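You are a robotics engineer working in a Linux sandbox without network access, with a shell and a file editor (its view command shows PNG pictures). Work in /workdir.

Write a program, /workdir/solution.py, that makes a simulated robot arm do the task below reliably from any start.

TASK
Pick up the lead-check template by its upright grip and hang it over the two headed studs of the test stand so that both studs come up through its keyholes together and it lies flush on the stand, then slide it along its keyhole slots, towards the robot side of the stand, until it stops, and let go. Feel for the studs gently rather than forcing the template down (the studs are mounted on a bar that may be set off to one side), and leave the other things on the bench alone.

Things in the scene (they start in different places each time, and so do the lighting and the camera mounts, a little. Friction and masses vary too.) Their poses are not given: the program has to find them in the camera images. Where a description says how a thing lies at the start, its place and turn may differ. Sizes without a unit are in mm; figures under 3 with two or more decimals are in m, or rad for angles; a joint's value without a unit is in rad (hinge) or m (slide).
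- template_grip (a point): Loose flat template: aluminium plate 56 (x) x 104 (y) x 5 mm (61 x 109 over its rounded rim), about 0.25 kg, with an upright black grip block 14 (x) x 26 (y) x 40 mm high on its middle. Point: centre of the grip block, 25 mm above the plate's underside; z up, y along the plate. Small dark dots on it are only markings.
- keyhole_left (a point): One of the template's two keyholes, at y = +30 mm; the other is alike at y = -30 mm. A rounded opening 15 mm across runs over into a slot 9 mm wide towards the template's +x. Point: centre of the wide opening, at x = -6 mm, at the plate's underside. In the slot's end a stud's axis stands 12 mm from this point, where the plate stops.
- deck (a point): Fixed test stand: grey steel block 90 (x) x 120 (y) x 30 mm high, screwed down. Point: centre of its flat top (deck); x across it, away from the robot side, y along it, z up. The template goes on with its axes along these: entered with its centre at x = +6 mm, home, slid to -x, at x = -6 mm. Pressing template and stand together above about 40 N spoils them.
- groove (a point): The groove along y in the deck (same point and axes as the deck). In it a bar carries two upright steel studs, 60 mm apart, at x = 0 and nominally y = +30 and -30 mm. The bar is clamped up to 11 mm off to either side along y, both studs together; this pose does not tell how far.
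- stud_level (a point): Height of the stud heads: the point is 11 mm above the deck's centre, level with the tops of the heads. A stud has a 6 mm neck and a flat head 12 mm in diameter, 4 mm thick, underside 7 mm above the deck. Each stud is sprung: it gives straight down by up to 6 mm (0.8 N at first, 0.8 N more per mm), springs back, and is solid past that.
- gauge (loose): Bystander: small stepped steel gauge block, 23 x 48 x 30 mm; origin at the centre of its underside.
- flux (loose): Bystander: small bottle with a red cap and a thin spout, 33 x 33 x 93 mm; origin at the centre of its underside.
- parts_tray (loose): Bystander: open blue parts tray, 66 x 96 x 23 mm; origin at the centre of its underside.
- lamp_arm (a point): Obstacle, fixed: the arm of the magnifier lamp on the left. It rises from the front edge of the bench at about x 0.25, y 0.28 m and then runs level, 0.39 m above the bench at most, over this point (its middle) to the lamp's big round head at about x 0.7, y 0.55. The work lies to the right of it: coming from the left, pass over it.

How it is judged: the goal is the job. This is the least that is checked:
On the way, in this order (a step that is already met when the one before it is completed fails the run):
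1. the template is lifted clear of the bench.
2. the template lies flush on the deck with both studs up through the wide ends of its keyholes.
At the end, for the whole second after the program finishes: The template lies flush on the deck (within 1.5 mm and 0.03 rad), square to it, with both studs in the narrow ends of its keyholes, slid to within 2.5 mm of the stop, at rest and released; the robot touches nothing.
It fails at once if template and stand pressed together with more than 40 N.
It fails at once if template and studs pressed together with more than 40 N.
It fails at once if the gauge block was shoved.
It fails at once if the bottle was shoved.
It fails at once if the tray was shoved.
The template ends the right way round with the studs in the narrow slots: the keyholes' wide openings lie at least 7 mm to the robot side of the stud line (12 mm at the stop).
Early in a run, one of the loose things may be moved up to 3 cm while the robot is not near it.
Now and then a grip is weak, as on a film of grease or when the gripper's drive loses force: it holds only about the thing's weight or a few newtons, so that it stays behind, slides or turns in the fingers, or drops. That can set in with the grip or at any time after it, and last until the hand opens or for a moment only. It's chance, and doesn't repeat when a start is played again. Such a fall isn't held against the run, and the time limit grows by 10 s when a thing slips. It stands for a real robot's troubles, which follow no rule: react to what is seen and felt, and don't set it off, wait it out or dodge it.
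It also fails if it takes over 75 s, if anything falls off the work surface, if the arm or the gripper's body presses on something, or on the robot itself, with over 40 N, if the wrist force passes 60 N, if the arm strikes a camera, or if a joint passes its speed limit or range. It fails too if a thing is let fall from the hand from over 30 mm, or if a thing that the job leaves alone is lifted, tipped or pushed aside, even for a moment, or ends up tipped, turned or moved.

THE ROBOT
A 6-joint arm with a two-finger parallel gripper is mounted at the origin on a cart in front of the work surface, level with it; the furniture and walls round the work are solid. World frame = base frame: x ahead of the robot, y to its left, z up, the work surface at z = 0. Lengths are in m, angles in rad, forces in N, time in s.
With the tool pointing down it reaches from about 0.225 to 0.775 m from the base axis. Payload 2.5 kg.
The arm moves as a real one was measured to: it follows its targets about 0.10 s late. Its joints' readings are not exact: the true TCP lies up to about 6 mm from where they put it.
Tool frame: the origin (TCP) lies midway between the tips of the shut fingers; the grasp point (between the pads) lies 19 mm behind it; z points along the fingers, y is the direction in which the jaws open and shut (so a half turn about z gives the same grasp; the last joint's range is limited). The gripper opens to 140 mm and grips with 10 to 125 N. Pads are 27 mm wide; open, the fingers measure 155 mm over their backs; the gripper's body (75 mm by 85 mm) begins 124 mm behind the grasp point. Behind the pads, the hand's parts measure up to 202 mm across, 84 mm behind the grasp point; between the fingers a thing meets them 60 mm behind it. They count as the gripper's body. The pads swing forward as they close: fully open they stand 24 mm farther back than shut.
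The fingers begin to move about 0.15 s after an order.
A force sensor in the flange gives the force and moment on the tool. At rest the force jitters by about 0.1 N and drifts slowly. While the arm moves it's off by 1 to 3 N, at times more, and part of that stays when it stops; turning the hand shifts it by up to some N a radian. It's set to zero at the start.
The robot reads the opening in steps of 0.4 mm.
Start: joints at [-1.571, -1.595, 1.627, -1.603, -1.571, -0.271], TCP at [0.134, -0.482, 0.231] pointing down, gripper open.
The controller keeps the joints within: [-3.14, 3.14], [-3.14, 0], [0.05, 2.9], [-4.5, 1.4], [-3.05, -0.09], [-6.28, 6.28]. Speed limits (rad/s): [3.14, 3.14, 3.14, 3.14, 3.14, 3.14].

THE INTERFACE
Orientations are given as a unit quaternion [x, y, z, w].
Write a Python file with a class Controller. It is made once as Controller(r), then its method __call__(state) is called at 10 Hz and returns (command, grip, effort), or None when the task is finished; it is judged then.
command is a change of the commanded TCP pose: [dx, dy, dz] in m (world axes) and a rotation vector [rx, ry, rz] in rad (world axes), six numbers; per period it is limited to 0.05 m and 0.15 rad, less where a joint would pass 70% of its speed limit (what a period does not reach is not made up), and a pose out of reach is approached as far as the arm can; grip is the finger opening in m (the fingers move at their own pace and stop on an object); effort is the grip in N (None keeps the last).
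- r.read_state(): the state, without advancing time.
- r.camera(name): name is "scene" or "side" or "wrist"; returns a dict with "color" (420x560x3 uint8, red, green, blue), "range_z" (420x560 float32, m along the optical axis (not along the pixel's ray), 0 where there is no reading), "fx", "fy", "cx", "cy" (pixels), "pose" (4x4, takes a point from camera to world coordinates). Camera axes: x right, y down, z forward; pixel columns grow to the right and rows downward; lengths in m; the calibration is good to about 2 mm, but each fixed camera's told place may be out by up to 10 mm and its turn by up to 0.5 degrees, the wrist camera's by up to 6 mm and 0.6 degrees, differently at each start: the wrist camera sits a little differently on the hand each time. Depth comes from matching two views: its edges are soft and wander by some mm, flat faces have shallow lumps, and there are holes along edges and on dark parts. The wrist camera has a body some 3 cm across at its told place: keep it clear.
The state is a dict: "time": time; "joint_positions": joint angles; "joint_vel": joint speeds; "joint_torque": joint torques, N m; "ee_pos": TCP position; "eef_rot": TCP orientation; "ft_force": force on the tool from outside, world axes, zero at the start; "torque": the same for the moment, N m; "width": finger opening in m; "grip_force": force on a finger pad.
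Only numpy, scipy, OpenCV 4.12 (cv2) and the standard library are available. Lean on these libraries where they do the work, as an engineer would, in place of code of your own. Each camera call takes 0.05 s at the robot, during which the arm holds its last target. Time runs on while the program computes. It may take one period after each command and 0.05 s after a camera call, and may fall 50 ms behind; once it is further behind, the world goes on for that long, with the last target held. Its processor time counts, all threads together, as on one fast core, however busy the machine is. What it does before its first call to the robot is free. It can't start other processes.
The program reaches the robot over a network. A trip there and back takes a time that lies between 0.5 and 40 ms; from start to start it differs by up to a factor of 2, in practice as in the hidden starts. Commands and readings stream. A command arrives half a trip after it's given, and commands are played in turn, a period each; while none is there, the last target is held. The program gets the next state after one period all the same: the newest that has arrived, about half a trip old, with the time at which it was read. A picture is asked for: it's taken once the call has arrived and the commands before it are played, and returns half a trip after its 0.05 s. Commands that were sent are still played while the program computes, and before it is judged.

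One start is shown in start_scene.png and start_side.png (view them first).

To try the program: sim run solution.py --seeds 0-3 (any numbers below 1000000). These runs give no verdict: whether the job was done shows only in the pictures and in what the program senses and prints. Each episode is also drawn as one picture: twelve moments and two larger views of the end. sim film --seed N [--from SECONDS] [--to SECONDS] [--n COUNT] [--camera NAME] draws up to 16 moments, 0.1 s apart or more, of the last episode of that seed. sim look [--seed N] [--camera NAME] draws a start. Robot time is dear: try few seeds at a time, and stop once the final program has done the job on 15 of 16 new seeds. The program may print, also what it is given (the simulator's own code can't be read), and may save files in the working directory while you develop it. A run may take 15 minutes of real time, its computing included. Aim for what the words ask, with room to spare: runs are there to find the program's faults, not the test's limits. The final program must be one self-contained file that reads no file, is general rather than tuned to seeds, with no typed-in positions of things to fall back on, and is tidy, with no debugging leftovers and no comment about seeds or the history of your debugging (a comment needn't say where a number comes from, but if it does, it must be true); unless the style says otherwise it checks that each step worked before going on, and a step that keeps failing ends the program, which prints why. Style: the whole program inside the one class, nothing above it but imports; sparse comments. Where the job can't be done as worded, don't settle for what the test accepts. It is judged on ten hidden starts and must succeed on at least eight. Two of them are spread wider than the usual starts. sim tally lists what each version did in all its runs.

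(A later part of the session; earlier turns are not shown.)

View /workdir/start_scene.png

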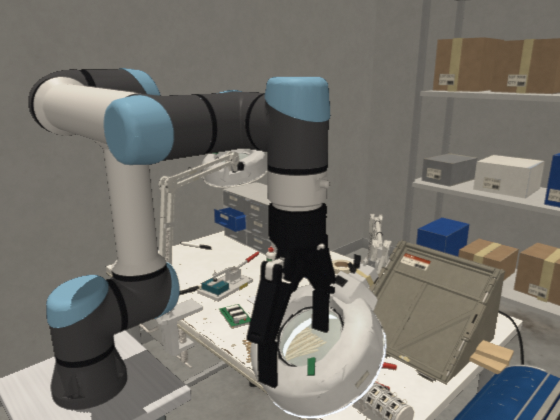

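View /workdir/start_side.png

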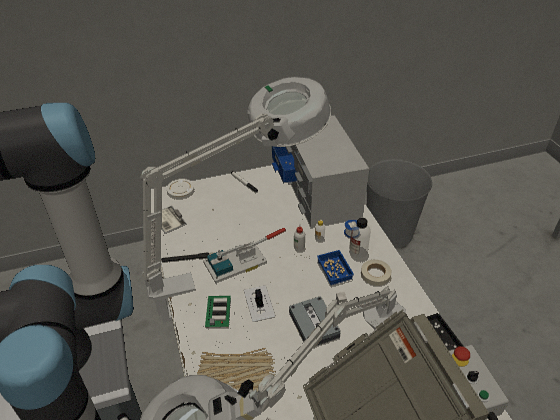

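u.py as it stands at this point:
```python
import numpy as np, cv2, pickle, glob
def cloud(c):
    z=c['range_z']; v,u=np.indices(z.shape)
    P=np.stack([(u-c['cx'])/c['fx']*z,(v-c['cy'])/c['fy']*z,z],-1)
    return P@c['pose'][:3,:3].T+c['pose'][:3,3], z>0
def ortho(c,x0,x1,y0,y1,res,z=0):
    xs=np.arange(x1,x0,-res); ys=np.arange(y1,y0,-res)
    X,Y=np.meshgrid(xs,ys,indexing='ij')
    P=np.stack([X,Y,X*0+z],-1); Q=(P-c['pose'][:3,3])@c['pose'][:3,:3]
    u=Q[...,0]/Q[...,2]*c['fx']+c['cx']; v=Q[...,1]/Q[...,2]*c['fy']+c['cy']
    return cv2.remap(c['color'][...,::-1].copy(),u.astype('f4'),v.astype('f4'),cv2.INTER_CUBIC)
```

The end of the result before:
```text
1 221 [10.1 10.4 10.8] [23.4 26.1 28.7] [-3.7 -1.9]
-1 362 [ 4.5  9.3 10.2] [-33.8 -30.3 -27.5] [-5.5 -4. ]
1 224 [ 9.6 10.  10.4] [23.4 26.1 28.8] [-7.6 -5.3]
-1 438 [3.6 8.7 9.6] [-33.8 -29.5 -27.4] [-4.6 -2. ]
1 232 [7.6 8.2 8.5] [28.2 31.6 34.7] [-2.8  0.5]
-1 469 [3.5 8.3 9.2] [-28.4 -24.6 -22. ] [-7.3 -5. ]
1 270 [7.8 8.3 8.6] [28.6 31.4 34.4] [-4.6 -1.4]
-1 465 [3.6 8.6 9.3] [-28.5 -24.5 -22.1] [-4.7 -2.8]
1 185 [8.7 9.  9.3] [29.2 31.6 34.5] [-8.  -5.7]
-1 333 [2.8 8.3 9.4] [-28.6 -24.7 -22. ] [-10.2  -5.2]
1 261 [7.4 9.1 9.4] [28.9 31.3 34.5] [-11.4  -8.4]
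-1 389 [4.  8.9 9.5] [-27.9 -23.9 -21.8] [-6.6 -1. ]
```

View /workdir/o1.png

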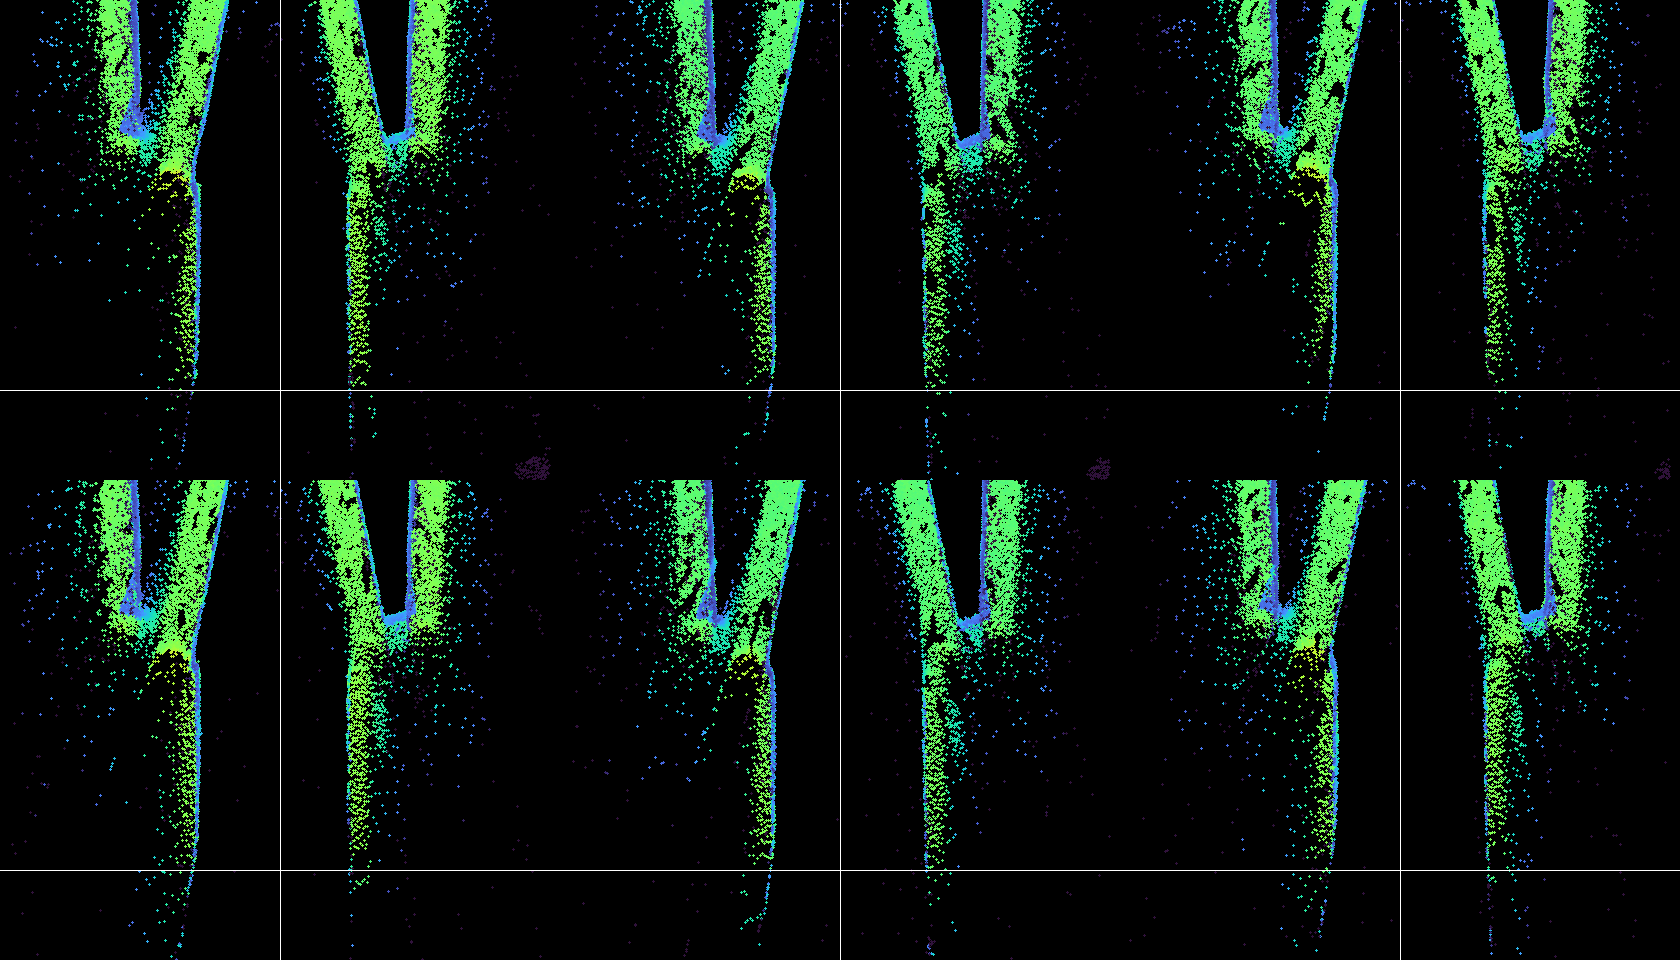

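```bash
cd /workdir; cat > solution.py <<'E'
import cv2
import numpy as np
from types import SimpleNamespace
from scipy import ndimage
from scipy.optimize import least_squares
from scipy.spatial.transform import Rotation


class Controller:
    """Hangs the keyhole template on the studs of the test stand.

    Poses are 4x4 matrices. The template's frame is at the centre of the plate's top
    face; the stand's frame is on the deck, midway between the studs.
    """

    PLATE = 0.005
    GRIP_HEIGHT = 0.040
    STUD_HEIGHT = 0.011
    PAD_HALF_WIDTH = 0.0135
    DOTS = [(x, y) for x in (-0.018, 0.018) for y in (0.016, 0.008, 0.0, -0.008)]
    BAR_SCREWS = [(0.0, -0.014), (0.0, 0.014)]
    DECK_SCREWS = [(x, y) for x in (-0.037, 0.037) for y in (-0.052, 0.052)]

    def __init__(self, r):
        cv2.setNumThreads(1)
        self.r = r
        self.rng = np.random.default_rng(0)
        self.told_mount = self.mount = None

    # ---- geometry ----

    @staticmethod
    def pose(x=0.0, y=0.0, z=0.0, yaw=0.0):
        c, s = np.cos(yaw), np.sin(yaw)
        return np.array([[c, -s, 0, x], [s, c, 0, y], [0, 0, 1, z], [0, 0, 0, 1.0]])

    @staticmethod
    def apply(T, points):
        return np.asarray(points) @ T[:3, :3].T + T[:3, 3]

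    @staticmethod
    def yaw(T):
        return np.arctan2(T[1, 0], T[0, 0])

    @staticmethod
    def tilt(T):
        return np.arccos(np.clip(T[2, 2], -1, 1))

    def fit_plane(self, points, tolerance):
        """Pose on the dominant plane, z upwards, or None."""
        if len(points) < 40:
            return None
        points = points[:: max(1, len(points) // 3000)]
        a, b, c = points[self.rng.integers(len(points), size=(3, 80))]
        normals = np.cross(b - a, c - a)
        normals /= np.linalg.norm(normals, axis=1, keepdims=True) + 1e-15
        near = np.abs(points @ normals.T - (a * normals).sum(1)) < tolerance
        inliers = near[:, np.argmax(near.sum(0) * normals.any(1))]
        for _ in range(3):
            centre = points[inliers].mean(0)
            normal = np.linalg.eigh(np.cov(points[inliers].T))[1][:, 0]
            inliers = np.abs((points - centre) @ normal) < tolerance
        T = self.pose(*centre)
        T[:3, :3] = Rotation.align_vectors(normal * np.copysign(1, normal[2]), [0, 0, 1])[0].as_matrix()
        return T

    # ---- wrist camera ----

    def make_view(self, image):
        tool = image["pose"] @ np.linalg.inv(self.told_mount)
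        camera = tool @ self.mount
        depth = image["range_z"]
        valid = depth > 0
        depth = depth[tuple(ndimage.distance_transform_edt(~valid, return_distances=False, return_indices=True))]
        v, u = np.indices(depth.shape)
        local = np.stack([(u - image["cx"]) / image["fx"] * depth, (v - image["cy"]) / image["fy"] * depth, depth], -1)
        in_tool = self.apply(self.mount, local)
        hand = (in_tool[..., 2] < 0.002) & (in_tool[..., 0] < 0.03)
        hand = ndimage.binary_dilation(hand, iterations=3)
        return SimpleNamespace(
            tool=tool, camera=camera, points=self.apply(camera, local), in_tool=in_tool, valid=valid, hand=hand,
            grey=cv2.cvtColor(image["color"], cv2.COLOR_RGB2GRAY).astype(np.float32),
            focal=np.array([image["fx"], image["fy"]]), centre=np.array([image["cx"], image["cy"]]))

    def rectify(self, view, T, half, step):
        """The view on a grid in T's xy plane: x, y, height above the plane (NaN if unseen), grey."""
        n = int(round(half / step))
        x, y = np.meshgrid(*[np.arange(-n, n + 1) * step] * 2)
        local = self.apply(np.linalg.inv(view.camera) @ T, np.stack([x, y, 0 * x], -1))
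        pixels = (local[..., :2] / local[..., 2:] * view.focal + view.centre).astype(np.float32)
        height = ((view.points - T[:3, 3]) @ T[:3, 2]).astype(np.float32)
        height[view.hand] = np.nan
        height = cv2.remap(height, pixels, None, cv2.INTER_LINEAR, borderValue=np.nan)
        return x, y, height, cv2.remap(view.grey, pixels, None, cv2.INTER_CUBIC)

    def find_spots(self, view, T, spots, radius, reach):
        """Centres of dark discs expected at `spots` in T's plane, as (expected, seen) pairs."""
        step = radius / 6
        n = int((radius + 0.0016) / step)
        distance = np.hypot(*np.mgrid[-n:n + 1, -n:n + 1]) * step
        disc = np.clip((distance - radius) / 0.001, -0.5, 0.5).astype(np.float32)
        pairs = []
        for spot in spots:
            x, y, height, grey = self.rectify(view, T @ self.pose(*spot), n * step + reach, step)
            score = cv2.matchTemplate(np.log(np.maximum(grey, 0) + 8), disc, cv2.TM_CCOEFF_NORMED)
            i, j = np.unravel_index(np.argmax(score), score.shape)
            inside = 0 < i < len(score) - 1 and 0 < j < len(score) - 1
            if not inside or score[i, j] < 0.7 or not abs(height[i + n, j + n]) < 0.006:
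                continue
            shift = [(a - c) / (2 * (a - 2 * b + c)) for a, b, c in (score[i, j - 1:j + 2], score[i - 1:i + 2, j])]
            pairs.append((spot, np.add(spot, [x[i + n, j + n], y[i + n, j + n]]) + np.multiply(shift, step)))
        return np.array(pairs).reshape(-1, 2, 2)

    def calibrate(self, view):
        """Corrects the camera's mount: its tilt from the bench, its place from the finger pads."""
        low = view.valid & ~view.hand & (np.abs(view.points[..., 2]) < 0.02)
        bench = self.fit_plane(view.points[low], 0.003)
        if bench is None or self.tilt(bench) > 0.05:
            raise RuntimeError("the bench is not in view")
        points = view.in_tool[view.valid & view.hand]
        turn = view.tool[:3, :3].T @ bench[:3, :3].T @ view.tool[:3, :3]
        points = (points - self.mount[:3, 3]) @ turn.T + self.mount[:3, 3]
        self.mount[:3, :3] = turn @ self.mount[:3, :3]
        pads = points[(points[:, 2] > -0.05) & (points[:, 2] < -0.015) & (np.abs(points[:, 0]) < 0.03)]
        edges = []
        for pad in (pads[pads[:, 1] > 0], pads[pads[:, 1] < 0]):
            if len(pad) < 40:
                raise RuntimeError("the fingers are not in view")
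            front = np.percentile(pad[:, 0], 75)
            edges.append([front, np.median(pad[pad[:, 0] > front - 0.002, 1])])
        self.mount[:2, 3] -= np.mean(edges, 0) - [self.PAD_HALF_WIDTH, 0]

    # ---- the stand ----

    def find_stand(self, view):
        """Rough pose of the deck: a flat 90 x 120 mm top, 30 mm above the bench."""
        bench = np.median(view.points[..., 2][np.abs(view.points[..., 2]) < 0.012])
        step = 0.002
        origin = self.pose(*view.camera[:2, 3], bench + 0.030)
        x, y, height, _ = self.rectify(view, origin, 0.4, step)
        top = ndimage.binary_fill_holes(ndimage.binary_opening(np.abs(height) < 0.007, iterations=2))
        best, least = None, 0.025
        for outline in cv2.findContours(top.astype(np.uint8), cv2.RETR_EXTERNAL, cv2.CHAIN_APPROX_SIMPLE)[0]:
            (j, i), (a, b), angle = cv2.minAreaRect(outline)
            error = abs(min(a, b) * step - 0.090) + abs(max(a, b) * step - 0.120)
            if error < least and cv2.contourArea(outline) > 0.7 * a * b:
                yaw = (np.radians(angle + 90 * (a > b)) + np.pi / 2) % np.pi - np.pi / 2
                best, least = origin @ self.pose(x[0, 0] + j * step, y[0, 0] + i * step, 0, yaw), error
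        return best

    def find_studs(self, view, deck):
        """The stand's frame from a close view: stud heads in depth, refined on the dark screws."""
        x, y, height, _ = self.rectify(view, deck, 0.055, 0.001)
        flat = (np.abs(x) > 0.014) & (np.abs(x) < 0.038) & (np.abs(y) < 0.045) & (np.abs(height) < 0.008)
        if flat.sum() < 300:
            return None
        deck = deck @ self.pose(z=np.median(height[flat]))
        x, y, height, _ = self.rectify(view, deck @ self.pose(z=self.STUD_HEIGHT), 0.06, 0.0005)
        labels, count = ndimage.label((np.abs(height) < 0.005) & (np.abs(x) < 0.02))
        blobs = [labels == k for k in range(1, count + 1)]
        heads = [(x[blob].mean(), y[blob].mean()) for blob in blobs if 70 < blob.sum() * 0.25 < 170]
        if len(heads) != 2:
            return None
        span = np.subtract(heads[1], heads[0])
        if abs(np.linalg.norm(span) - 0.060) > 0.003:
            return None
        rough = deck @ self.pose(*np.mean(heads, 0), 0, np.arctan2(-span[0], span[1]))
        offset = (np.linalg.inv(rough) @ deck)[1, 3]
        bar = self.find_spots(view, rough @ self.pose(z=self.BAR_LEVEL), self.BAR_SCREWS, 0.004, 0.003)
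        corners = self.find_spots(view, rough, np.add(self.DECK_SCREWS, [0, offset]), 0.0035, 0.005)
        ends = np.array([[0, -0.03], [0, 0.03]])

        def misfit(p):
            def moved(points):
                T = self.pose(p[0], p[1], 0, p[2])
                return points @ T[:2, :2].T + T[:2, 3]
            return np.concatenate([(moved(ends) - ends) / 0.0006, (moved(bar[:, 0]) - bar[:, 1]) / 0.0002,
                                   (moved(corners[:, 0] + [0, p[3]]) - corners[:, 1]) / 0.0003]).ravel()

        p = least_squares(misfit, np.zeros(4), loss="soft_l1").x
        return rough @ self.pose(p[0], p[1], 0, p[2])

    BAR_LEVEL = -0.002

    # ---- the template ----

    @staticmethod
    def plate_model(x, y):
        """+1 on the plate, -1 in the keyholes and in a band round the rim, 0 elsewhere."""
        rim = np.maximum(np.abs(x) - 0.0295, np.abs(y) - 0.0535)
        wide = 0.0078 - np.hypot(x + 0.006, np.abs(y) - 0.030)
        slot = np.minimum(0.0045 - np.abs(np.abs(y) - 0.030), 0.0075 - np.abs(x - 0.0015))
        outside = np.maximum(rim, np.maximum(wide, slot))
        return np.clip(-outside / 0.001, -1, 1) * np.clip((0.009 - rim) / 0.002, 0, 1)

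    def match_plate(self, view, plane, reach, yaws):
        """Fits the plate's outline within a plane. Returns its pose and the share of it that agrees."""
        step, half = 0.0015, 0.072
        x, y, height, _ = self.rectify(view, plane, half + reach, step)
        seen = np.where(height < 0.003, np.clip(height / 0.002 + 1.25, -1, 1), 0).astype(np.float32)
        n = (len(x) - 1) // 2 - int(round(half / step))
        model = self.plate_model(x[n:-n, n:-n], y[n:-n, n:-n]).astype(np.float32)
        middle = [(len(model) - 1) / 2] * 2
        trials = []
        for yaw in yaws:
            turned = cv2.warpAffine(model, cv2.getRotationMatrix2D(middle, -np.degrees(yaw), 1), model.shape)
            _, score, _, (j, i) = cv2.minMaxLoc(cv2.matchTemplate(seen, turned, cv2.TM_CCORR))
            trials.append((score, (j - n) * step, (i - n) * step, yaw))
        x, y, seen = x[seen != 0], y[seen != 0], seen[seen != 0]
        if len(seen) < 400:
            return None, 0.0

        def predicted(p):
            c, s = np.cos(p[2]), np.sin(p[2])
            return self.plate_model(c * (x - p[0]) + s * (y - p[1]), c * (y - p[1]) - s * (x - p[0]))

        def misfit(p):
            expected = predicted(p)
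            return np.abs(expected) * seen - expected

        start = np.array(max(trials)[1:])
        starts = [start, start + [0, 0, np.pi]] if np.ptp(yaws) > 2 else [start]
        fits = [least_squares(misfit, p, x_scale=[0.001, 0.001, 0.02], max_nfev=12) for p in starts]
        p = min(fits, key=lambda fit: fit.cost).x
        expected = predicted(p)
        agreement = min(np.mean(seen[part] * expected[part] > 0) if part.sum() > 100 else 0.0
                        for part in (expected > 0.5, expected < -0.5))
        return plane @ self.pose(p[0], p[1], 0, p[2]), agreement

    def refine_plate(self, view, plate):
        """Refits the plane on the plate's own face, then the place in that plane on its dots."""
        points = view.points[view.valid & ~view.hand]
        local = self.apply(np.linalg.inv(plate), points)
        face = (np.abs(local[:, 0]) < 0.026) & (np.abs(local[:, 1]) < 0.050) & (np.abs(local[:, 2]) < 0.003)
        face &= (np.abs(local[:, 0]) > 0.016) | (np.abs(local[:, 1]) > 0.041)
        plane = self.fit_plane(local[face], 0.0015)
        if plane is not None:
            plane[:3, 3] = plane[:3, 2] * (plane[:3, 2] @ plane[:3, 3])
            plate = plate @ plane
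        dots = self.find_spots(view, plate, self.DOTS, 0.0012, 0.003)

        def misfit(p):
            T = self.pose(p[0], p[1], 0, p[2])
            error = dots[:, 0] @ T[:2, :2].T + T[:2, 3] - dots[:, 1]
            return np.r_[error.ravel() / 0.00015, p / [0.0007, 0.0007, 0.012]]

        p = least_squares(misfit, np.zeros(3), loss="soft_l1").x
        return plate @ self.pose(p[0], p[1], 0, p[2])

    def find_template(self, view):
        """Pose of the loose template: a slim dark block standing on a plate of the right outline."""
        height = view.points[..., 2].astype(np.float32)
        pixel = (view.camera[2, 3] - 0.04) / view.focal[0]
        size = int(0.040 / pixel) | 1
        proud = cv2.morphologyEx(height, cv2.MORPH_TOPHAT, np.ones((size, size), np.uint8)) > 0.02
        dark = view.grey < 0.55 * np.percentile(view.grey, 80)
        blocks = ndimage.binary_opening(proud & dark & ~view.hand & (height > 0.02) & (height < 0.1))
        labels, count = ndimage.label(blocks)
        areas = np.bincount(labels.ravel())[1:] * pixel ** 2
        points = view.points[view.valid & ~view.hand]
        best, most = None, 0.75
        for label in np.flatnonzero((areas > 1e-4) & (areas < 1.6e-3)) + 1:
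            block = view.points[labels == label]
            top = np.median(block[block[:, 2] > np.percentile(block[:, 2], 90) - 0.008], 0)
            distance = np.linalg.norm(points - top, axis=1)
            plane = self.fit_plane(points[(distance > 0.040) & (distance < 0.049)], 0.002)
            if plane is None or self.tilt(plane) > 0.9:
                continue
            rise = (top - plane[:3, 3]) @ plane[:3, 2]
            if abs(rise - self.GRIP_HEIGHT) > 0.008:
                continue
            plane[:3, 3] = top - rise * plane[:3, 2]
            plate, agreement = self.match_plate(view, plane, 0.012, np.radians(np.arange(0, 180, 6)))
            if agreement > most:
                best, most = plate, agreement
        return None if best is None else self.refine_plate(view, best)
E
cat > a5.py <<'E'
from u import *
import time,sys
from scipy.spatial.transform import Rotation as Rot
from solution import Controller
np.set_printoptions(suppress=True,linewidth=200,precision=4)
def desc(T): return None if T is None else np.r_[T[:3,3]*1000,Rot.from_matrix(T[:3,:3]).as_euler('xyz')].round(3)
class C(Controller):
    def find_spots(s,*a):
        p=super().find_spots(*a); print('   spots',(p[:,1]*1000).round(1).tolist()); return p
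    def match_plate(s,*a):
        p=super().match_plate(*a); print('   match',desc(p[0]),p[1]); return p
out=[]
for f in sorted(glob.glob('d/v_*')):
    L=pickle.load(open(f,'rb')); c=C(None); d=L[0]
    T=np.eye(4);T[:3,:3]=Rot.from_quat(d['st']['eef_rot']).as_matrix();T[:3,3]=d['st']['ee_pos']
    c.told_mount=np.linalg.inv(T)@d['wrist']['pose']; c.mount=c.told_mount.copy()
    c.calibrate(c.make_view(L[1]['wrist'])); print(f,desc(c.mount)-desc(c.told_mount))
    row=[]
    for i,d in enumerate(L):
        t0=time.time(); v=c.make_view(d['wrist']); t1=time.time(); t=c.find_template(v); t2=time.time()
        print(i,'T',desc(t),round(t1-t0,3),round(t2-t1,3))
        if i==0: deck=c.find_stand(v); print(' deck',desc(deck))
        if i>=3:
            s=c.find_studs(v,deck); print(' studs',desc(s))
        if i==2: row.append(c.rectify(v,t,.07,.00025)[3][::-1])
        if i==4: row.append(c.rectify(v,deck@c.pose(z=0),.07,.00025)[3][::-1])
    out.append(np.vstack(row))
cv2.imwrite('o1.png',np.hstack(out)*1.3)
E
OMP_NUM_THREADS=1 python3 a5.py
```

View /workdir/o1.png

```text
d/v_1799213403894.pkl [ 4.304  0.323  0.    -0.003  0.009  0.   ]
   match [576.192  40.985   1.071   0.018   0.001   0.14 ] 0.8934368383909669
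   spots [[-19.1, 9.7], [-19.0, 0.4], [-18.7, -8.6], [19.1, 9.6], [19.0, 0.8], [19.1, -8.4]]
0 T [576.133  41.579   0.891  -0.001   0.008   0.148] 0.033 0.15
 deck [ 616.657 -188.248   26.584    0.       0.      -0.028]
   match [248.561 127.09   37.424   0.722  -0.319   1.751] 0.40037243947858475
   match [576.263  42.084   1.354  -0.009   0.011   0.139] 0.954225352112676
   match [ 556.841 -299.36    12.587   -0.432    0.34    -0.074] 0.33483652762119503
   spots [[-19.7, 17.8], [-19.5, 8.7], [-19.8, -0.5], [-19.8, -9.7], [18.3, 17.6], [18.4, 8.7], [18.4, -0.3], [18.4, -9.0]]
1 T [575.983  42.134   1.284  -0.      0.005   0.14 ] 0.021 0.205
   match [793.92   77.334  -3.615   0.001  -0.     -2.604] 0.0
   match [598.951  32.612   1.63   -0.004  -0.003   0.144] 0.9577762139338494
   spots [[-19.1, 17.7], [-19.2, 8.7], [-19.1, -0.3], [-19.1, -9.3], [19.0, 17.7], [19.0, 8.6], [18.9, -0.3], [18.9, -9.3]]
2 T [598.9    32.715   1.525  -0.001  -0.001   0.144] 0.019 0.194
   match [597.099  31.2     1.684   0.005  -0.002   0.153] 0.9660377358490566
   spots [[-19.0, 10.1], [-19.1, 1.1], [-19.2, -7.9], [19.0, 0.6], [18.9, -8.3]]
3 T [596.036  31.783   1.645   0.002  -0.003   0.14 ] 0.019 0.137
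 studs None
   match [ 805.074 -142.408   41.226   -0.796    0.147    1.584] 0.47668393782383417
4 T None 0.019 0.052
 studs None
d/v_1799213404256.pkl [ 6.298 -3.597  0.    -0.006  0.002  0.   ]
   match [574.57   28.668   2.371   0.      0.002  -0.128] 0.9694302918017601
   match [ 381.16  -482.53    36.582   -0.779   -0.233    2.812] 0.6639928698752228
   spots [[-19.5, 17.1], [-19.4, 8.2], [-19.2, -0.8], [-19.2, -9.6], [18.6, 17.2], [18.3, 8.4], [18.9, -0.5], [18.9, -9.4]]
0 T [574.379  28.563   2.13    0.009   0.011  -0.127] 0.022 0.206
 deck [ 600.328 -174.34    27.45     0.       0.      -0.21 ]
   match [230.042 106.275  66.055   0.732  -0.41    2.043] 0.4686192468619247
   match [588.597  39.071   1.69    0.      0.001  -0.116] 0.9462897526501767
   spots [[-19.3, 17.6], [-19.4, 8.5], [-19.4, -0.3], [-19.4, -9.4], [18.7, 17.4], [18.6, 8.4], [18.5, -0.4], [18.7, -9.4]]
1 T [588.45   39.109   1.501  -0.002   0.005  -0.116] 0.019 0.171
   match [587.799  39.387   1.527  -0.003  -0.006  -0.116] 0.9825540823447313
   spots [[-19.0, 17.6], [-19.1, 8.5], [-19.1, -0.4], [-19.0, -9.3], [18.9, 17.4], [18.8, 8.4], [18.8, -0.6], [18.8, -9.4]]
2 T [587.755  39.389   1.429  -0.001   0.001  -0.117] 0.018 0.14
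   match [587.126  38.508   1.666   0.009  -0.001  -0.108] 0.9731903485254692
   spots [[-19.5, 0.1], [-19.5, -8.8], [18.5, -0.2], [18.3, -9.2]]
3 T [586.907  38.091   1.631   0.004   0.002  -0.111] 0.019 0.118
   spots [[0.0, -15.1], [-0.4, 13.5]]
   spots [[-37.6, -50.9], [-38.0, 50.9], [35.9, 52.1]]
 studs [ 597.706 -177.587   26.32     0.       0.      -0.214]
   match [ 801.277 -144.23    35.984   -0.742    0.196    1.585] 0.4632867132867133
4 T None 0.019 0.054
 studs None
d/v_1799213404570.pkl [ 5.451 -6.247  0.    -0.004  0.015  0.   ]
   match [619.998 123.064   0.197   0.327  -0.08    0.227] 0.5563725490196079
   match [564.058  24.27    2.526  -0.016   0.002  -0.418] 0.9174311926605505
   spots [[-19.6, 17.3], [-19.5, 8.4], [-19.6, -0.5], [-19.6, -9.5], [18.5, 17.3], [18.2, 8.1], [18.3, -0.7], [18.2, -9.8]]
0 T [563.707  24.257   2.62   -0.001   0.001  -0.42 ] 0.019 0.188
 deck [ 618.411 -156.711   27.955    0.       0.       0.142]
   match [246.697 128.181  39.255   0.7    -0.305   1.836] 0.38866396761133604
   match [605.204 115.84   -2.405  -0.009   0.125  -2.218] 0.3038194444444444
   match [563.003  24.339   2.677  -0.003  -0.005  -0.417] 0.952146375791696
   spots [[-19.1, 17.8], [-19.1, 8.9], [-19.1, -0.2], [-19.1, -9.3], [19.0, 17.5], [19.0, 8.5], [18.9, -0.4], [19.0, -9.3]]
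1 T [563.042  24.486   2.57    0.001  -0.007  -0.419] 0.019 0.222
   match [603.421 118.761  -2.359  -0.096  -0.173   1.499] 0.5648286140089419
   match [810.114 100.618  -2.845  -0.004  -0.041  -2.807] 0.0
   match [565.988   7.948   2.951  -0.005  -0.001  -0.423] 0.978494623655914
   spots [[-19.0, 17.3], [-19.0, 8.4], [-18.9, -0.5], [-18.9, -9.6], [19.0, 17.4], [19.0, 8.4], [19.0, -0.6], [19.1, -9.6]]
2 T [565.979   7.887   2.836  -0.      0.     -0.423] 0.02 0.236
   match [564.168   6.574   3.004  -0.002   0.004  -0.425] 0.9612546125461254
   spots [[-19.6, 18.2], [-19.6, 9.3], [-19.6, 0.4], [-19.6, -8.8], [18.4, 18.3], [18.5, 9.4], [18.5, 0.4], [18.5, -8.8]]
3 T [564.253   7.307   2.774  -0.001   0.     -0.425] 0.019 0.116
 studs None
   match [564.149   6.264   2.857  -0.001  -0.002  -0.434] 0.9879839786381842
   spots [[-20.4, -8.8], [17.6, 9.7], [17.7, 0.8], [17.9, -8.3]]
4 T [563.854   6.395   2.858  -0.002  -0.003  -0.401] 0.019 0.109
   spots [[-1.1, -14.7], [-0.1, 13.5]]
   spots [[-36.7, 46.2], [35.5, -57.6], [37.6, 44.7]]
 studs [ 614.405 -152.806   27.917    0.       0.       0.138]
[ WARN:0@3.351] global loadsave.cpp:1063 imwrite_ Unsupported depth image for selected encoder is fallbacked to CV_8U.
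```

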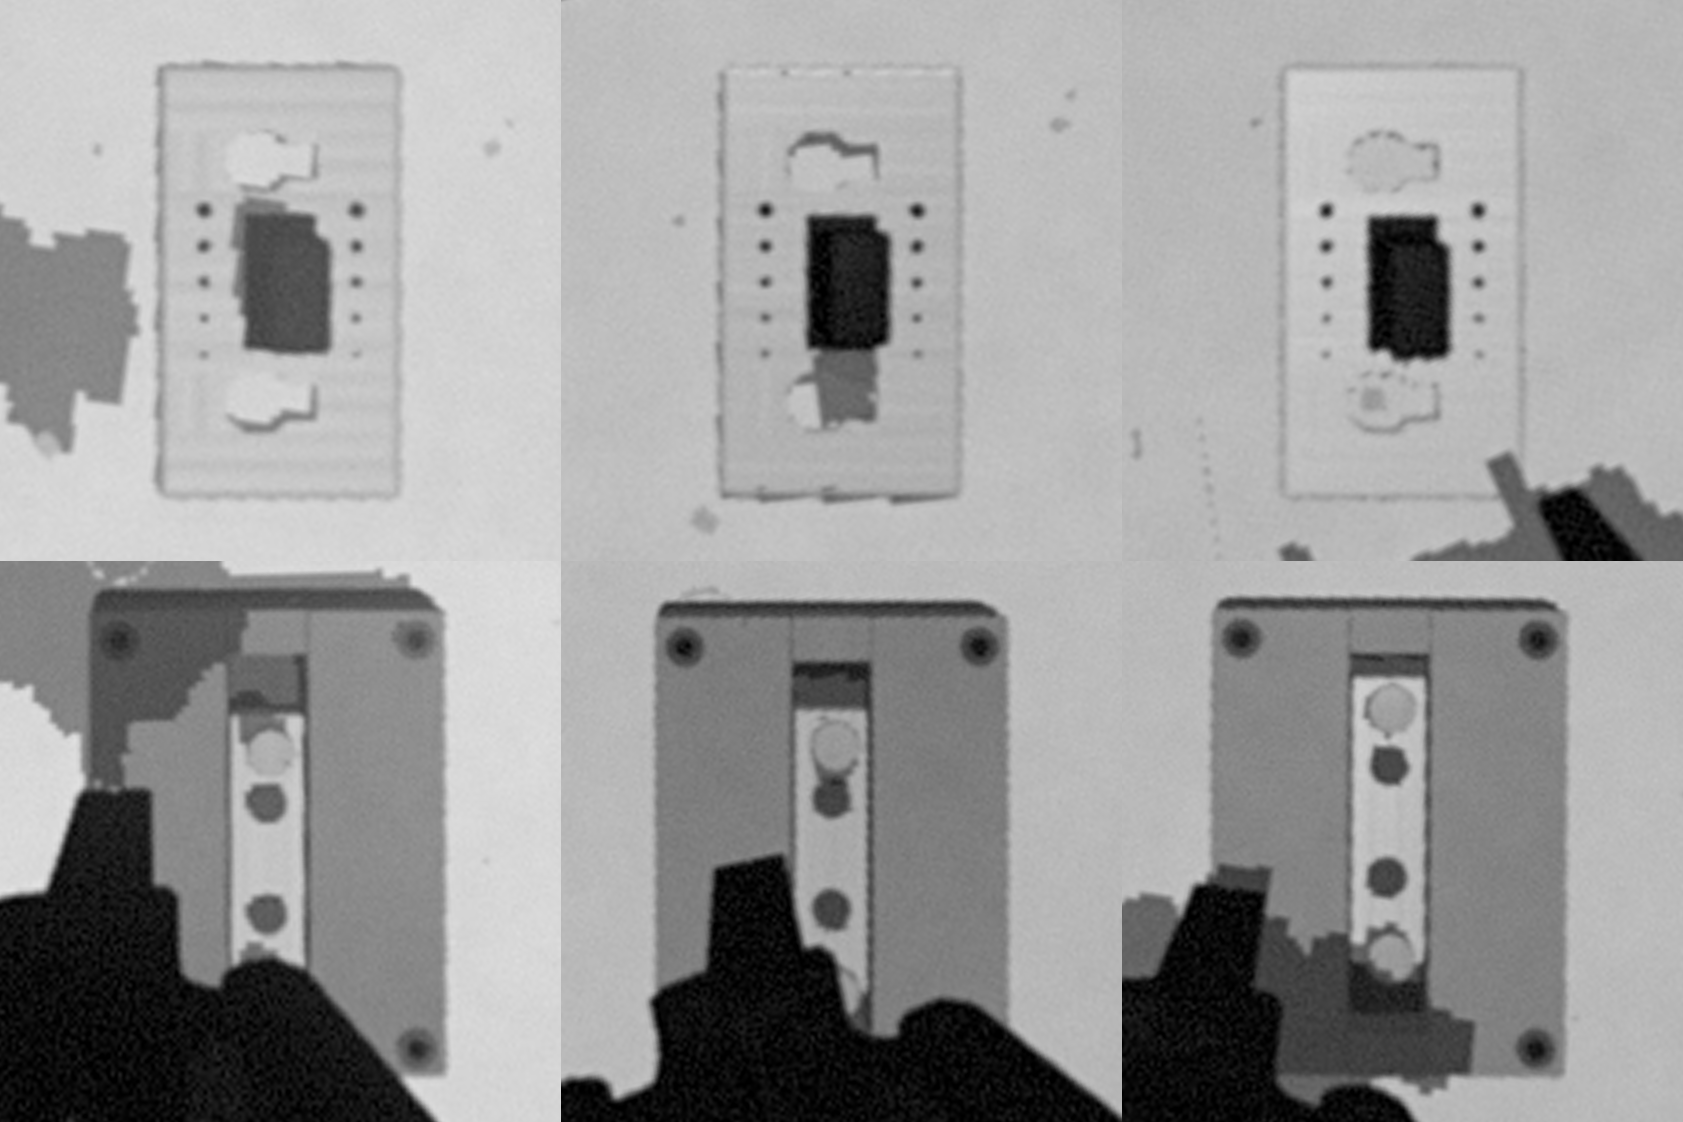

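```bash
cd /workdir; python3 - <<'E'
s=open('solution.py').read()
a=s.index('    PLATE = 0.005'); b=s.index('    # ---- geometry')
head='''    PLATE = 0.005
    GRIP_HEIGHT = 0.040
    STUD_HEIGHT = 0.011
    BAR_LEVEL = -0.002
    ENTRY_X, HOME_X = 0.006, -0.006
    DOTS = [(x, y) for x in (-0.019, 0.019) for y in (0.018, 0.009, 0.0, -0.009)]
    BAR_SCREWS = [(0.0, -0.014), (0.0, 0.014)]
    DECK_SCREWS = [(x, y) for x in (-0.037, 0.037) for y in (-0.051, 0.051)]
    PAD_HALF_WIDTH = 0.011
    # Tool in the template's frame: jaws across the grip, camera over the +y keyhole.
    GRASP = np.array([[0, 1, 0, 0], [1, 0, 0, 0], [0, 0, -1, 0.012], [0, 0, 0, 1.0]])
    OPENING, EFFORT = 0.046, 40.0
    OVER_LAMPS, OVER_BENCH_ITEMS = 0.43, 0.11
    SURVEY_SPOTS = [(0.55, -0.12), (0.55, -0.02), (0.50, -0.20)]
    PERIOD = 0.1
    TRIES = 5

    class Setback(Exception):
        """A step went wrong in a way that another try may put right."""

    def __init__(self, r):
        cv2.setNumThreads(1)
        self.r = r
        self.rng = np.random.default_rng(0)
        self.state = r.read_state()
        self.target = self.tool()
        self.told_mount = np.linalg.inv(self.target) @ r.camera("wrist")["pose"]
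        self.mount = self.told_mount.copy()
        self.grip = 0.14
        self.zero = np.zeros(3)
        self.stand = self.template = self.in_hand = None
        self.steps = self.run()

    def __call__(self, state):
        self.state = state
        try:
            return next(self.steps), self.grip, self.EFFORT
        except StopIteration:
            return None
        except (RuntimeError, self.Setback) as reason:
            print("Giving up:", reason)
            return None

    # ---- the job ----

    def run(self):
        deck = yield from self.survey()
        yield from self.measure_stand(deck)
        yield from self.locate_template()
        for _ in range(self.TRIES):
            try:
                yield from self.grasp()
                if not self.seated(self.template):
                    yield from self.lift()
                    yield from self.carry()
                    yield from self.hang()
                yield from self.slide()
            except self.Setback as reason:
                print(f"{self.state['time']:.1f} s: {reason}")
                yield from self.set_down()
            yield from self.release()
            yield from self.locate_template()
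            if self.seated(self.template) and self.on_stand(self.template)[0, 3] < self.HOME_X + 0.0015:
                print("The template is home.")
                return
        raise RuntimeError(f"the template is not home after {self.TRIES} tries")

    def survey(self):
        """Finds the template and the deck from high above the bench."""
        yield from self.move(self.at_height(self.target, self.OVER_LAMPS))
        for spot in self.SURVEY_SPOTS:
            yield from self.move(self.at_height(self.pose(*spot) @ self.GRASP, self.OVER_LAMPS), 0.35)
            image = yield from self.picture()
            self.calibrate(self.make_view(image))
            view = self.make_view(image)
            self.template, deck = self.find_template(view), self.find_stand(view)
            if self.template is not None and deck is not None:
                self.clutter = view.points[view.valid & ~view.hand]
                self.bench = deck[2, 3] - 0.030
                return deck
        raise RuntimeError("the template and the stand were not both found")

    def measure_stand(self, deck):
        """Looks from almost the pose of the insertion, so that arm and camera errors cancel."""
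        self.grip = self.OPENING
        for x, y, z in [(0.004, -0.004, 0.025), (0.004, -0.02, 0.035), (-0.004, 0.0, 0.06)]:
            yield from self.move(deck @ self.pose(x, y, z) @ self.GRASP, guard=25)
            self.stand = self.find_studs((yield from self.look()), deck)
            if self.stand is not None:
                return
        raise RuntimeError("the studs were not found")

    def locate_template(self):
        """Looks down on the template until it is seen right under the hand."""
        for miss in [0, 0, 0.04, 0.04, 0.10, 0.16]:
            over = self.level(self.template) @ self.GRASP
            yield from self.travel(self.at_height(over, self.OVER_BENCH_ITEMS + miss))
            found = self.find_template((yield from self.look()))
            if found is not None:
                shift = np.linalg.norm(found[:2, 3] - self.template[:2, 3])
                self.template = found
                if shift < 0.02:
                    return
        raise RuntimeError("the template was not found standing grip upwards")

    def grasp(self):
        if self.tilt(self.template) < 0.04:
            self.template = self.level(self.template)
        yield from self.move(self.template @ self.pose(z=0.045) @ self.GRASP, 0.15, guard=25)
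        yield from self.tare()
        yield from self.move(self.template @ self.GRASP, 0.05, guard=10)
        self.grip = 0.0
        yield from self.fingers_settled()
        if not self.holding():
            raise self.Setback("the fingers did not close on the grip")
        self.in_hand = np.linalg.inv(self.GRASP)
        yield from self.check_hold()
        if self.tilt(self.template) == 0:
            self.in_hand = np.linalg.inv(self.target) @ self.level(self.target @ self.in_hand)

    def lift(self):
        yield from self.tare()
        yield from self.move(self.target @ self.pose(z=-0.014), 0.04, guard=15)
        if (yield from self.check_hold()):
            raise self.Setback("the template slipped as it was lifted")

    def carry(self):
        start, end = self.target @ self.in_hand, self.stand @ self.pose(self.ENTRY_X)
        height = max(self.stand[2, 3] + self.STUD_HEIGHT, self.tallest_between(start, end)) + self.PLATE + 0.012
        rise = height - start[2, 3] + 0.06 * np.sin(self.tilt(start))
        yield from self.move(self.pose(z=max(rise, 0)) @ self.target, 0.12, guard=20)
        yield from self.move(self.tool_for(self.at_height(end, height)), 0.2, guard=20)

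    def hang(self):
        """Feels for the studs: where they meet the plate and not the keyholes, it backs off."""
        ring = [(0.0018 * np.cos(a), 0.0018 * np.sin(a)) for a in np.arange(6) * np.pi / 3 + np.pi / 2]
        for dx, dy in [(0, 0), (0, 0)] + ring:
            flush = self.stand @ self.pose(self.ENTRY_X + dx, dy, self.PLATE)
            above = flush @ self.pose(z=self.STUD_HEIGHT + 0.003)
            for _ in range(4):
                yield from self.move(self.tool_for(above), 0.04, guard=12)
                if not (yield from self.check_hold()):
                    break
            else:
                raise self.Setback("the template keeps slipping in the fingers")
            yield from self.move(self.tool_for(above), 0.02)
            yield from self.tare()
            down = -self.stand[:3, 2]
            if not ((yield from self.feel(down, 0.0075, 0.008, 3.5)) or (yield from self.feel(down, 0.005, 0.005, 3.5))):
                yield from self.feel(down, 0.004, 0.002, 3.5)
                yield from self.check_hold()
                if self.seated(self.target @ self.in_hand):
                    return
            yield from self.move(self.at_height(self.target, self.tool_for(above)[2, 3]), 0.03, guard=15)
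        raise self.Setback("the studs did not come up through the keyholes")

    def slide(self):
        yield from self.tare()
        way = self.on_stand(self.target @ self.in_hand)[0, 3] - self.HOME_X
        back = -self.stand[:3, 0]
        if not (yield from self.feel(back, way - 0.002, 0.008, 7, yielding=True)):
            yield from self.feel(back, 0.005, 0.002, 6, yielding=True)

    def set_down(self):
        """Lowers a template that is still in the fingers until it rests on something."""
        if self.in_hand is None or not self.holding():
            return
        yield from self.tare()
        try:
            if not self.seated(self.target @ self.in_hand):
                yield from self.feel(np.array([0, 0, -1.0]), self.target[2, 3] - self.bench - 0.008, 0.006, 5)
        except self.Setback:
            pass

    def release(self):
        if self.in_hand is not None:
            self.template = self.target @ self.in_hand
        self.in_hand = None
        self.grip = self.OPENING
        yield from self.fingers_settled()
        yield from self.move(self.target @ self.pose(z=-0.04), 0.1)

    # ---- checks ----

    def holding(self):
        return 0.010 < self.state["width"] < 0.019

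    def check_hold(self):
        """Measures the template in the hand. Returns whether it has shifted there."""
        view = yield from self.look()
        before = view.tool @ self.in_hand
        seen = self.track_template(view, before)
        if seen is None:
            raise self.Setback("the template is not where the hand should hold it")
        change = np.linalg.inv(before) @ seen
        tipped = self.tilt(change) > 0.025
        if not tipped:
            seen = before @ self.level(change)
        self.in_hand = np.linalg.inv(view.tool) @ seen
        return tipped or np.linalg.norm(change[:3, 3]) > 0.0015

    def on_stand(self, template):
        return np.linalg.inv(self.stand) @ template

    def seated(self, template):
        """Whether the plate lies flush on the deck with both studs through it."""
        T = self.on_stand(template)
        return (abs(T[0, 3]) < 0.012 and abs(T[1, 3]) < 0.005 and abs(T[2, 3] - self.PLATE) < 0.002
                and abs(self.yaw(T)) < 0.15 and self.tilt(T) < 0.04)

    def tallest_between(self, start, end):
        """Height of the tallest thing that the carried plate could pass over."""
        a, way = start[:2, 3], end[:2, 3] - start[:2, 3]
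        points = self.clutter[(self.clutter[:, 2] > self.bench + 0.055) & (self.clutter[:, 2] < 0.11)]
        along = np.clip((points[:, :2] - a) @ way / (way @ way + 1e-9), 0, 1)
        heights = points[np.linalg.norm(points[:, :2] - a - along[:, None] * way, axis=1) < 0.065, 2]
        return heights.max() + 0.02 if len(heights) > 20 else self.bench

    # ---- motion ----

    def tool(self):
        T = self.pose(*self.state["ee_pos"])
        T[:3, :3] = Rotation.from_quat(self.state["eef_rot"]).as_matrix()
        return T

    def tool_for(self, template):
        return template @ np.linalg.inv(self.in_hand)

    def force(self):
        return self.state["ft_force"] - self.zero

    def step(self, T):
        turn = Rotation.from_matrix(T[:3, :3] @ self.target[:3, :3].T).as_rotvec()
        command = np.r_[T[:3, 3] - self.target[:3, 3], turn]
        self.target = T
        yield command

    def wait(self, periods):
        for _ in range(periods):
            yield np.zeros(6)

    def tare(self):
        yield from self.wait(2)
        readings = []
        for _ in range(2):
            yield from self.wait(1)
            readings.append(self.state["ft_force"])
        self.zero = np.mean(readings, 0)

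    def fingers_settled(self):
        yield from self.wait(4)
        for _ in range(20):
            width = self.state["width"]
            yield from self.wait(2)
            if abs(self.state["width"] - width) < 0.0005:
                return

    def check_not_dropped(self):
        if self.in_hand is not None and not self.holding():
            raise self.Setback("the template has left the fingers")

    def move(self, goal, speed=0.25, guard=None):
        """Smooth straight move. With a guard, a change of force beyond it stops the move."""
        start, force = self.target, self.state["ft_force"]
        way = goal[:3, 3] - start[:3, 3]
        turn = Rotation.from_matrix(goal[:3, :3] @ start[:3, :3].T).as_rotvec()
        length, angle = np.linalg.norm(way), np.linalg.norm(turn)
        duration = max(1.5 * length / speed, 1.5 * angle / 1.1, np.sqrt(6 * length / 1.2))
        for t in np.linspace(0, 1, int(duration / self.PERIOD) + 2)[1:]:
            share = t * t * (3 - 2 * t)
            T = self.pose(*start[:3, 3] + share * way)
            T[:3, :3] = Rotation.from_rotvec(share * turn).as_matrix() @ start[:3, :3]
            yield from self.step(T)
            self.check_not_dropped()
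            # Turning the hand shifts the sensor's zero.
            if guard and np.linalg.norm(self.state["ft_force"] - force) > guard + 8 * share * angle:
                yield from self.step(self.tool())
                raise self.Setback("the hand met an unexpected force")

    def travel(self, goal):
        """Moves the empty hand, above the things on the bench."""
        if self.target[2, 3] < self.OVER_BENCH_ITEMS - 0.001:
            yield from self.move(self.at_height(self.target, self.OVER_BENCH_ITEMS))
        yield from self.move(goal, guard=25)

    def feel(self, direction, distance, speed, limit, yielding=False):
        """Creeps along a direction. Returns whether it was stopped by a force above the limit."""
        count = max(1, int(np.ceil(distance / speed / self.PERIOD)))
        for k in range(count + 2):
            force = self.force()
            against = -force @ direction
            across = force + against * direction
            if against > limit or np.linalg.norm(across) > 15:
                yield from self.step(self.tool())
                return True
            shift = direction * max(distance, 0) / count * (k < count)
            if yielding:
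                shift = shift + 2e-5 * (across - np.clip(across, -2, 2))
            yield from self.step(self.pose(*shift) @ self.target)
            self.check_not_dropped()
        return False

'''
s=s[:a]+head+s[b:]
s=s.replace('''    BAR_LEVEL = -0.002

    # ---- the template''','    # ---- the template')
s=s.replace('''    def fit_plane(self''','''    def level(self, T):
        return self.pose(*T[:3, 3], self.yaw(T))

    def at_height(self, T, z):
        return self.pose(z=z - T[2, 3]) @ T

    def fit_plane(self''')
s=s.replace('''    def make_view(self''','''    def picture(self):
        yield from self.wait(3)
        return self.r.camera("wrist")

    def look(self):
        return self.make_view((yield from self.picture()))

    def make_view(self''')
s=s.replace("(points[:, 2] > -0.05) & (points[:, 2] < -0.015)","(points[:, 2] > -0.07) & (points[:, 2] < -0.04)")
s=s.replace("np.add(self.DECK_SCREWS, [0, offset]), 0.0035, 0.005)","np.add(self.DECK_SCREWS, [0, offset]), 0.0045, 0.005)")
s=s.replace("self.BAR_SCREWS, 0.004, 0.003)","self.BAR_SCREWS, 0.0045, 0.003)")
s+='''
    def track_template(self, view, expected):
        """Pose of the template in the fingers, from the half of it that the camera sees."""
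        local = self.apply(np.linalg.inv(expected), view.points[view.valid & ~view.hand])
        near = (np.abs(local[:, 0]) < 0.026) & (np.abs(local[:, 1] - 0.03) < 0.018) & (np.abs(local[:, 2]) < 0.035)
        plane = self.fit_plane(local[near], 0.0015)
        if plane is None or self.tilt(plane) > 0.7:
            return None
        plane[:3, 3] = plane[:3, 2] * (plane[:3, 2] @ plane[:3, 3])
        plate, agreement = self.match_plate(view, expected @ plane, 0.015, [-0.08, 0.0, 0.08])
        return self.refine_plate(view, plate) if agreement > 0.75 else None
'''
open('solution.py','w').write(s)
E
cat > mkdev.py <<'E'
import sys
extra=open(sys.argv[1]).read() if len(sys.argv)>1 else ''
s=open('solution.py').read().replace('class Controller:','class Base:')
s+='''

import pickle, time
def desc(T): return None if T is None else ' '.join('%.2f'%a for a in T[:3,3]*1000)+' | '+' '.join('%.3f'%a for a in Rotation.from_matrix(T[:3,:3]).as_euler('xyz'))
class Dev(Base):
    def __init__(s,r):
        s.trace=[]; s.images=[]; s.phase=''; s.spots=[]
        super().__init__(r)
    def say(s,*a): print('%.1f'%s.state['time'],*a)
    def __call__(s,st):
        out=super().__call__(st)
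        s.trace.append((s.phase,st,s.target.copy(),s.zero.copy()))
        if out is None:
            name='d/r_%d.pkl'%(time.time()*1000)
            pickle.dump(dict(trace=s.trace,images=s.images,mount=s.mount,told=s.told_mount,stand=s.stand,spots=s.spots),open(name,'wb')); print(name)
        return out
    def picture(s):
        im=yield from super().picture(); s.images.append((s.phase,s.state['time'],im,s.in_hand)); return im
    def find_spots(s,v,T,spots,radius,reach):
        p=super().find_spots(v,T,spots,radius,reach); s.n=len(p); s.spots.append((s.phase,p)); return p
    def match_plate(s,*a):
        p=super().match_plate(*a); s.ag=getattr(s,'ag',[])+[round(float(p[1]),2)]; return p
    def rel(s,T):
        if T is not None and s.stand is not None and np.linalg.norm(s.on_stand(T)[:2,3])<.08: return 'on stand '+desc(s.on_stand(T))
        return desc(T)
    def find_template(s,v):
        s.ag=[]; s.n=0; T=super().find_template(v); s.say('template',s.rel(T),s.ag,s.n); return T
    def track_template(s,v,e):
        s.ag=[]; s.n=0; T=super().track_template(v,e); s.say(s.phase,'held',None if T is None else desc(np.linalg.inv(s.GRASP@np.linalg.inv(v.tool)@T) if 0 else s.GRASP@np.linalg.inv(v.tool)@T),'::',s.rel(T),s.ag,s.n,'w %.1f gf %.0f'%(s.state['width']*1000,s.state['grip_force'])); return T
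    def find_studs(s,v,d):
        T=super().find_studs(v,d); s.say('studs',desc(T),[len(p[1]) for p in s.spots[-2:]],'mount',((s.mount-s.told_mount)[:3,3]*1000).round(1)); return T
    def feel(s,*a,**k):
        r=yield from super().feel(*a,**k); s.say(s.phase,'feel',r,s.force().round(1),s.rel(s.target@s.in_hand)); return r
def _wrap(n):
    def f(s,*a):
        s.phase=n
        return (yield from getattr(Base,n)(s,*a))
    setattr(Dev,n,f)
for _n in 'survey measure_stand locate_template grasp lift carry hang slide set_down release'.split(): _wrap(_n)
class Controller(Dev):
    pass
'''+extra
open('dev.py','w').write(s)
E
cat > x_cal.py <<'E'
    def grasp(s):
        T=s.template
        yield from s.move(s.at_height(s.level(T)@s.pose(yaw=3.1)@s.GRASP,.14))
        T2=s.find_template((yield from s.look()))
        yield from s.move(s.at_height(s.level(T)@s.GRASP,.14))
        T3=s.find_template((yield from s.look()))
        print('half-turn error',desc(np.linalg.inv(s.level(T3))@T2))
        yield from super().grasp()
E
python3 mkdev.py x_cal.py; sim run dev.py --seeds 0-1
```

```text
seed 0: ran (39.63 s, 1.09 s of it while the program computed)
  peaks (forces smoothed over 0.04 s; joint_speed as a share of its limit): {'wrist_N': 7.11, 'joint_speed': 0.34}
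  printed:
    5.6 template 566.82 5.35 3.00 | -0.010 -0.006 -0.421 [0.01, 0.01, 0.37, 0.08, 0.9] 8
    8.5 studs 614.77 -154.91 27.87 | 0.000 0.000 0.136 [2, 2] mount [ 4.3 -5.9  0. ]
    10.5 template 565.66 5.16 2.83 | -0.004 0.001 -0.421 [0.72, 0.39, 0.96] 7
    15.4 template 565.99 9.47 2.81 | 0.009 0.016 -0.424 [0.71, 0.95, 0.5, 0.13, 0.0] 8
    20.2 template 565.76 4.89 2.76 | -0.004 -0.001 -0.419 [0.1, 0.01, 0.61, 0.96, 0.0] 8
    half-turn error -1.65 4.28 0.04 | 0.009 0.016 -0.004
    24.2 grasp held -0.28 0.24 0.18 | -0.005 0.002 0.000 :: 565.70 5.44 3.22 | -0.005 0.002 -0.421 [0.98] 6 w 12.1 gf 41
    25.5 lift held -0.15 0.23 0.15 | -0.004 -0.000 0.002 :: 565.38 5.48 16.72 | -0.005 0.000 -0.419 [0.99] 5 w 12.1 gf 41
    28.1 hang held -0.17 0.26 0.12 | -0.003 -0.002 0.002 :: on stand 5.79 0.16 18.64 | -0.003 -0.001 -0.000 [0.99] 5 w 12.1 gf 41
    29.9 hang feel False [0.1 0.1 0. ] on stand 6.00 0.00 11.50 | 0.000 0.000 0.000
    31.1 hang feel False [ 0.2 -0.2  0.4] on stand 6.00 0.00 6.50 | 0.000 0.000 0.000
    32.0 hang feel True [-0.7 -0.4  4.9] on stand 5.94 0.02 5.11 | 0.000 0.000 -0.000
    32.3 hang held -0.13 0.39 0.14 | 0.001 -0.002 0.004 :: on stand 5.99 0.16 5.16 | 0.001 -0.002 0.002 [0.96] 5 w 12.1 gf 41
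    34.2 slide feel False [ 1.2  0.4 -0.7] on stand -4.00 0.14 5.13 | 0.000 0.000 0.002
    36.0 slide feel True [ 6.2  0.8 -3.1] on stand -6.41 0.22 5.35 | 0.000 -0.002 0.002
    38.1 template on stand -5.45 0.01 4.97 | 0.001 -0.003 0.001 [0.96] 7
    The template is home.
    d/r_1799213927826.pkl
seed 1: ran (40.4 s, 1.21 s of it while the program computed)
  peaks (forces smoothed over 0.04 s; joint_speed as a share of its limit): {'wrist_N': 6.63, 'joint_speed': 0.34}
  printed:
    5.6 template 599.51 30.61 1.10 | -0.004 0.003 0.142 [0.01, 0.01, 0.9] 8
    8.4 studs 612.68 -194.62 26.78 | 0.000 0.000 -0.023 [2, 1] mount [3.6 0.5 0. ]
    10.7 template 599.94 29.56 1.72 | -0.001 -0.002 0.143 [0.06, 0.0, 0.0, 0.0, 0.96] 8
    15.6 template 598.87 33.10 1.64 | 0.013 0.012 0.143 [0.96, 0.0, 0.0] 8
    20.4 template 600.12 29.39 1.53 | 0.000 0.002 0.143 [0.0, 0.0, 0.0, 0.0, 0.94] 8
    half-turn error -0.70 3.86 0.11 | 0.013 0.012 0.000
    24.4 grasp held -0.55 0.19 0.17 | -0.001 -0.001 0.003 :: 599.56 29.66 2.09 | -0.001 -0.001 0.145 [0.97] 6 w 12.5 gf 41
    25.8 lift held -0.52 0.19 0.17 | -0.002 -0.001 0.004 :: 599.24 29.71 15.70 | -0.002 -0.001 0.146 [0.99] 6 w 12.5 gf 41
    28.9 hang held -0.51 0.20 0.14 | -0.001 -0.003 0.004 :: on stand 5.87 0.09 18.74 | -0.001 -0.003 0.001 [0.99] 6 w 12.5 gf 41
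    30.6 hang feel False [0.2 0.  0.4] on stand 6.00 0.00 11.50 | 0.000 0.000 0.000
    31.8 hang feel False [-0.6  0.1  0.5] on stand 6.00 0.00 6.50 | 0.000 0.000 0.000
    32.7 hang feel True [-1.3 -0.   4.1] on stand 5.95 0.03 5.09 | 0.000 0.000 -0.000
    33.0 hang held -0.51 0.20 0.18 | -0.000 -0.001 0.002 :: on stand 5.96 0.04 5.15 | -0.000 -0.001 -0.002 [0.98] 6 w 12.5 gf 41
    35.0 slide feel False [ 1.3 -0.2 -0.6] on stand -4.00 0.03 5.13 | 0.000 0.000 -0.002
    36.8 slide feel True [ 5.7 -0.6 -3.3] on stand -6.52 0.07 5.30 | -0.000 -0.002 -0.002
    38.9 template on stand -5.59 0.01 4.92 | -0.000 0.001 0.001 [0.97] 8
    The template is home.
    d/r_1799213925802.pkl
seed 0 drawn, picture: /workdir/pics/film_9_0.png
seed 1 drawn, picture: /workdir/pics/film_9_1.png
2 run
```

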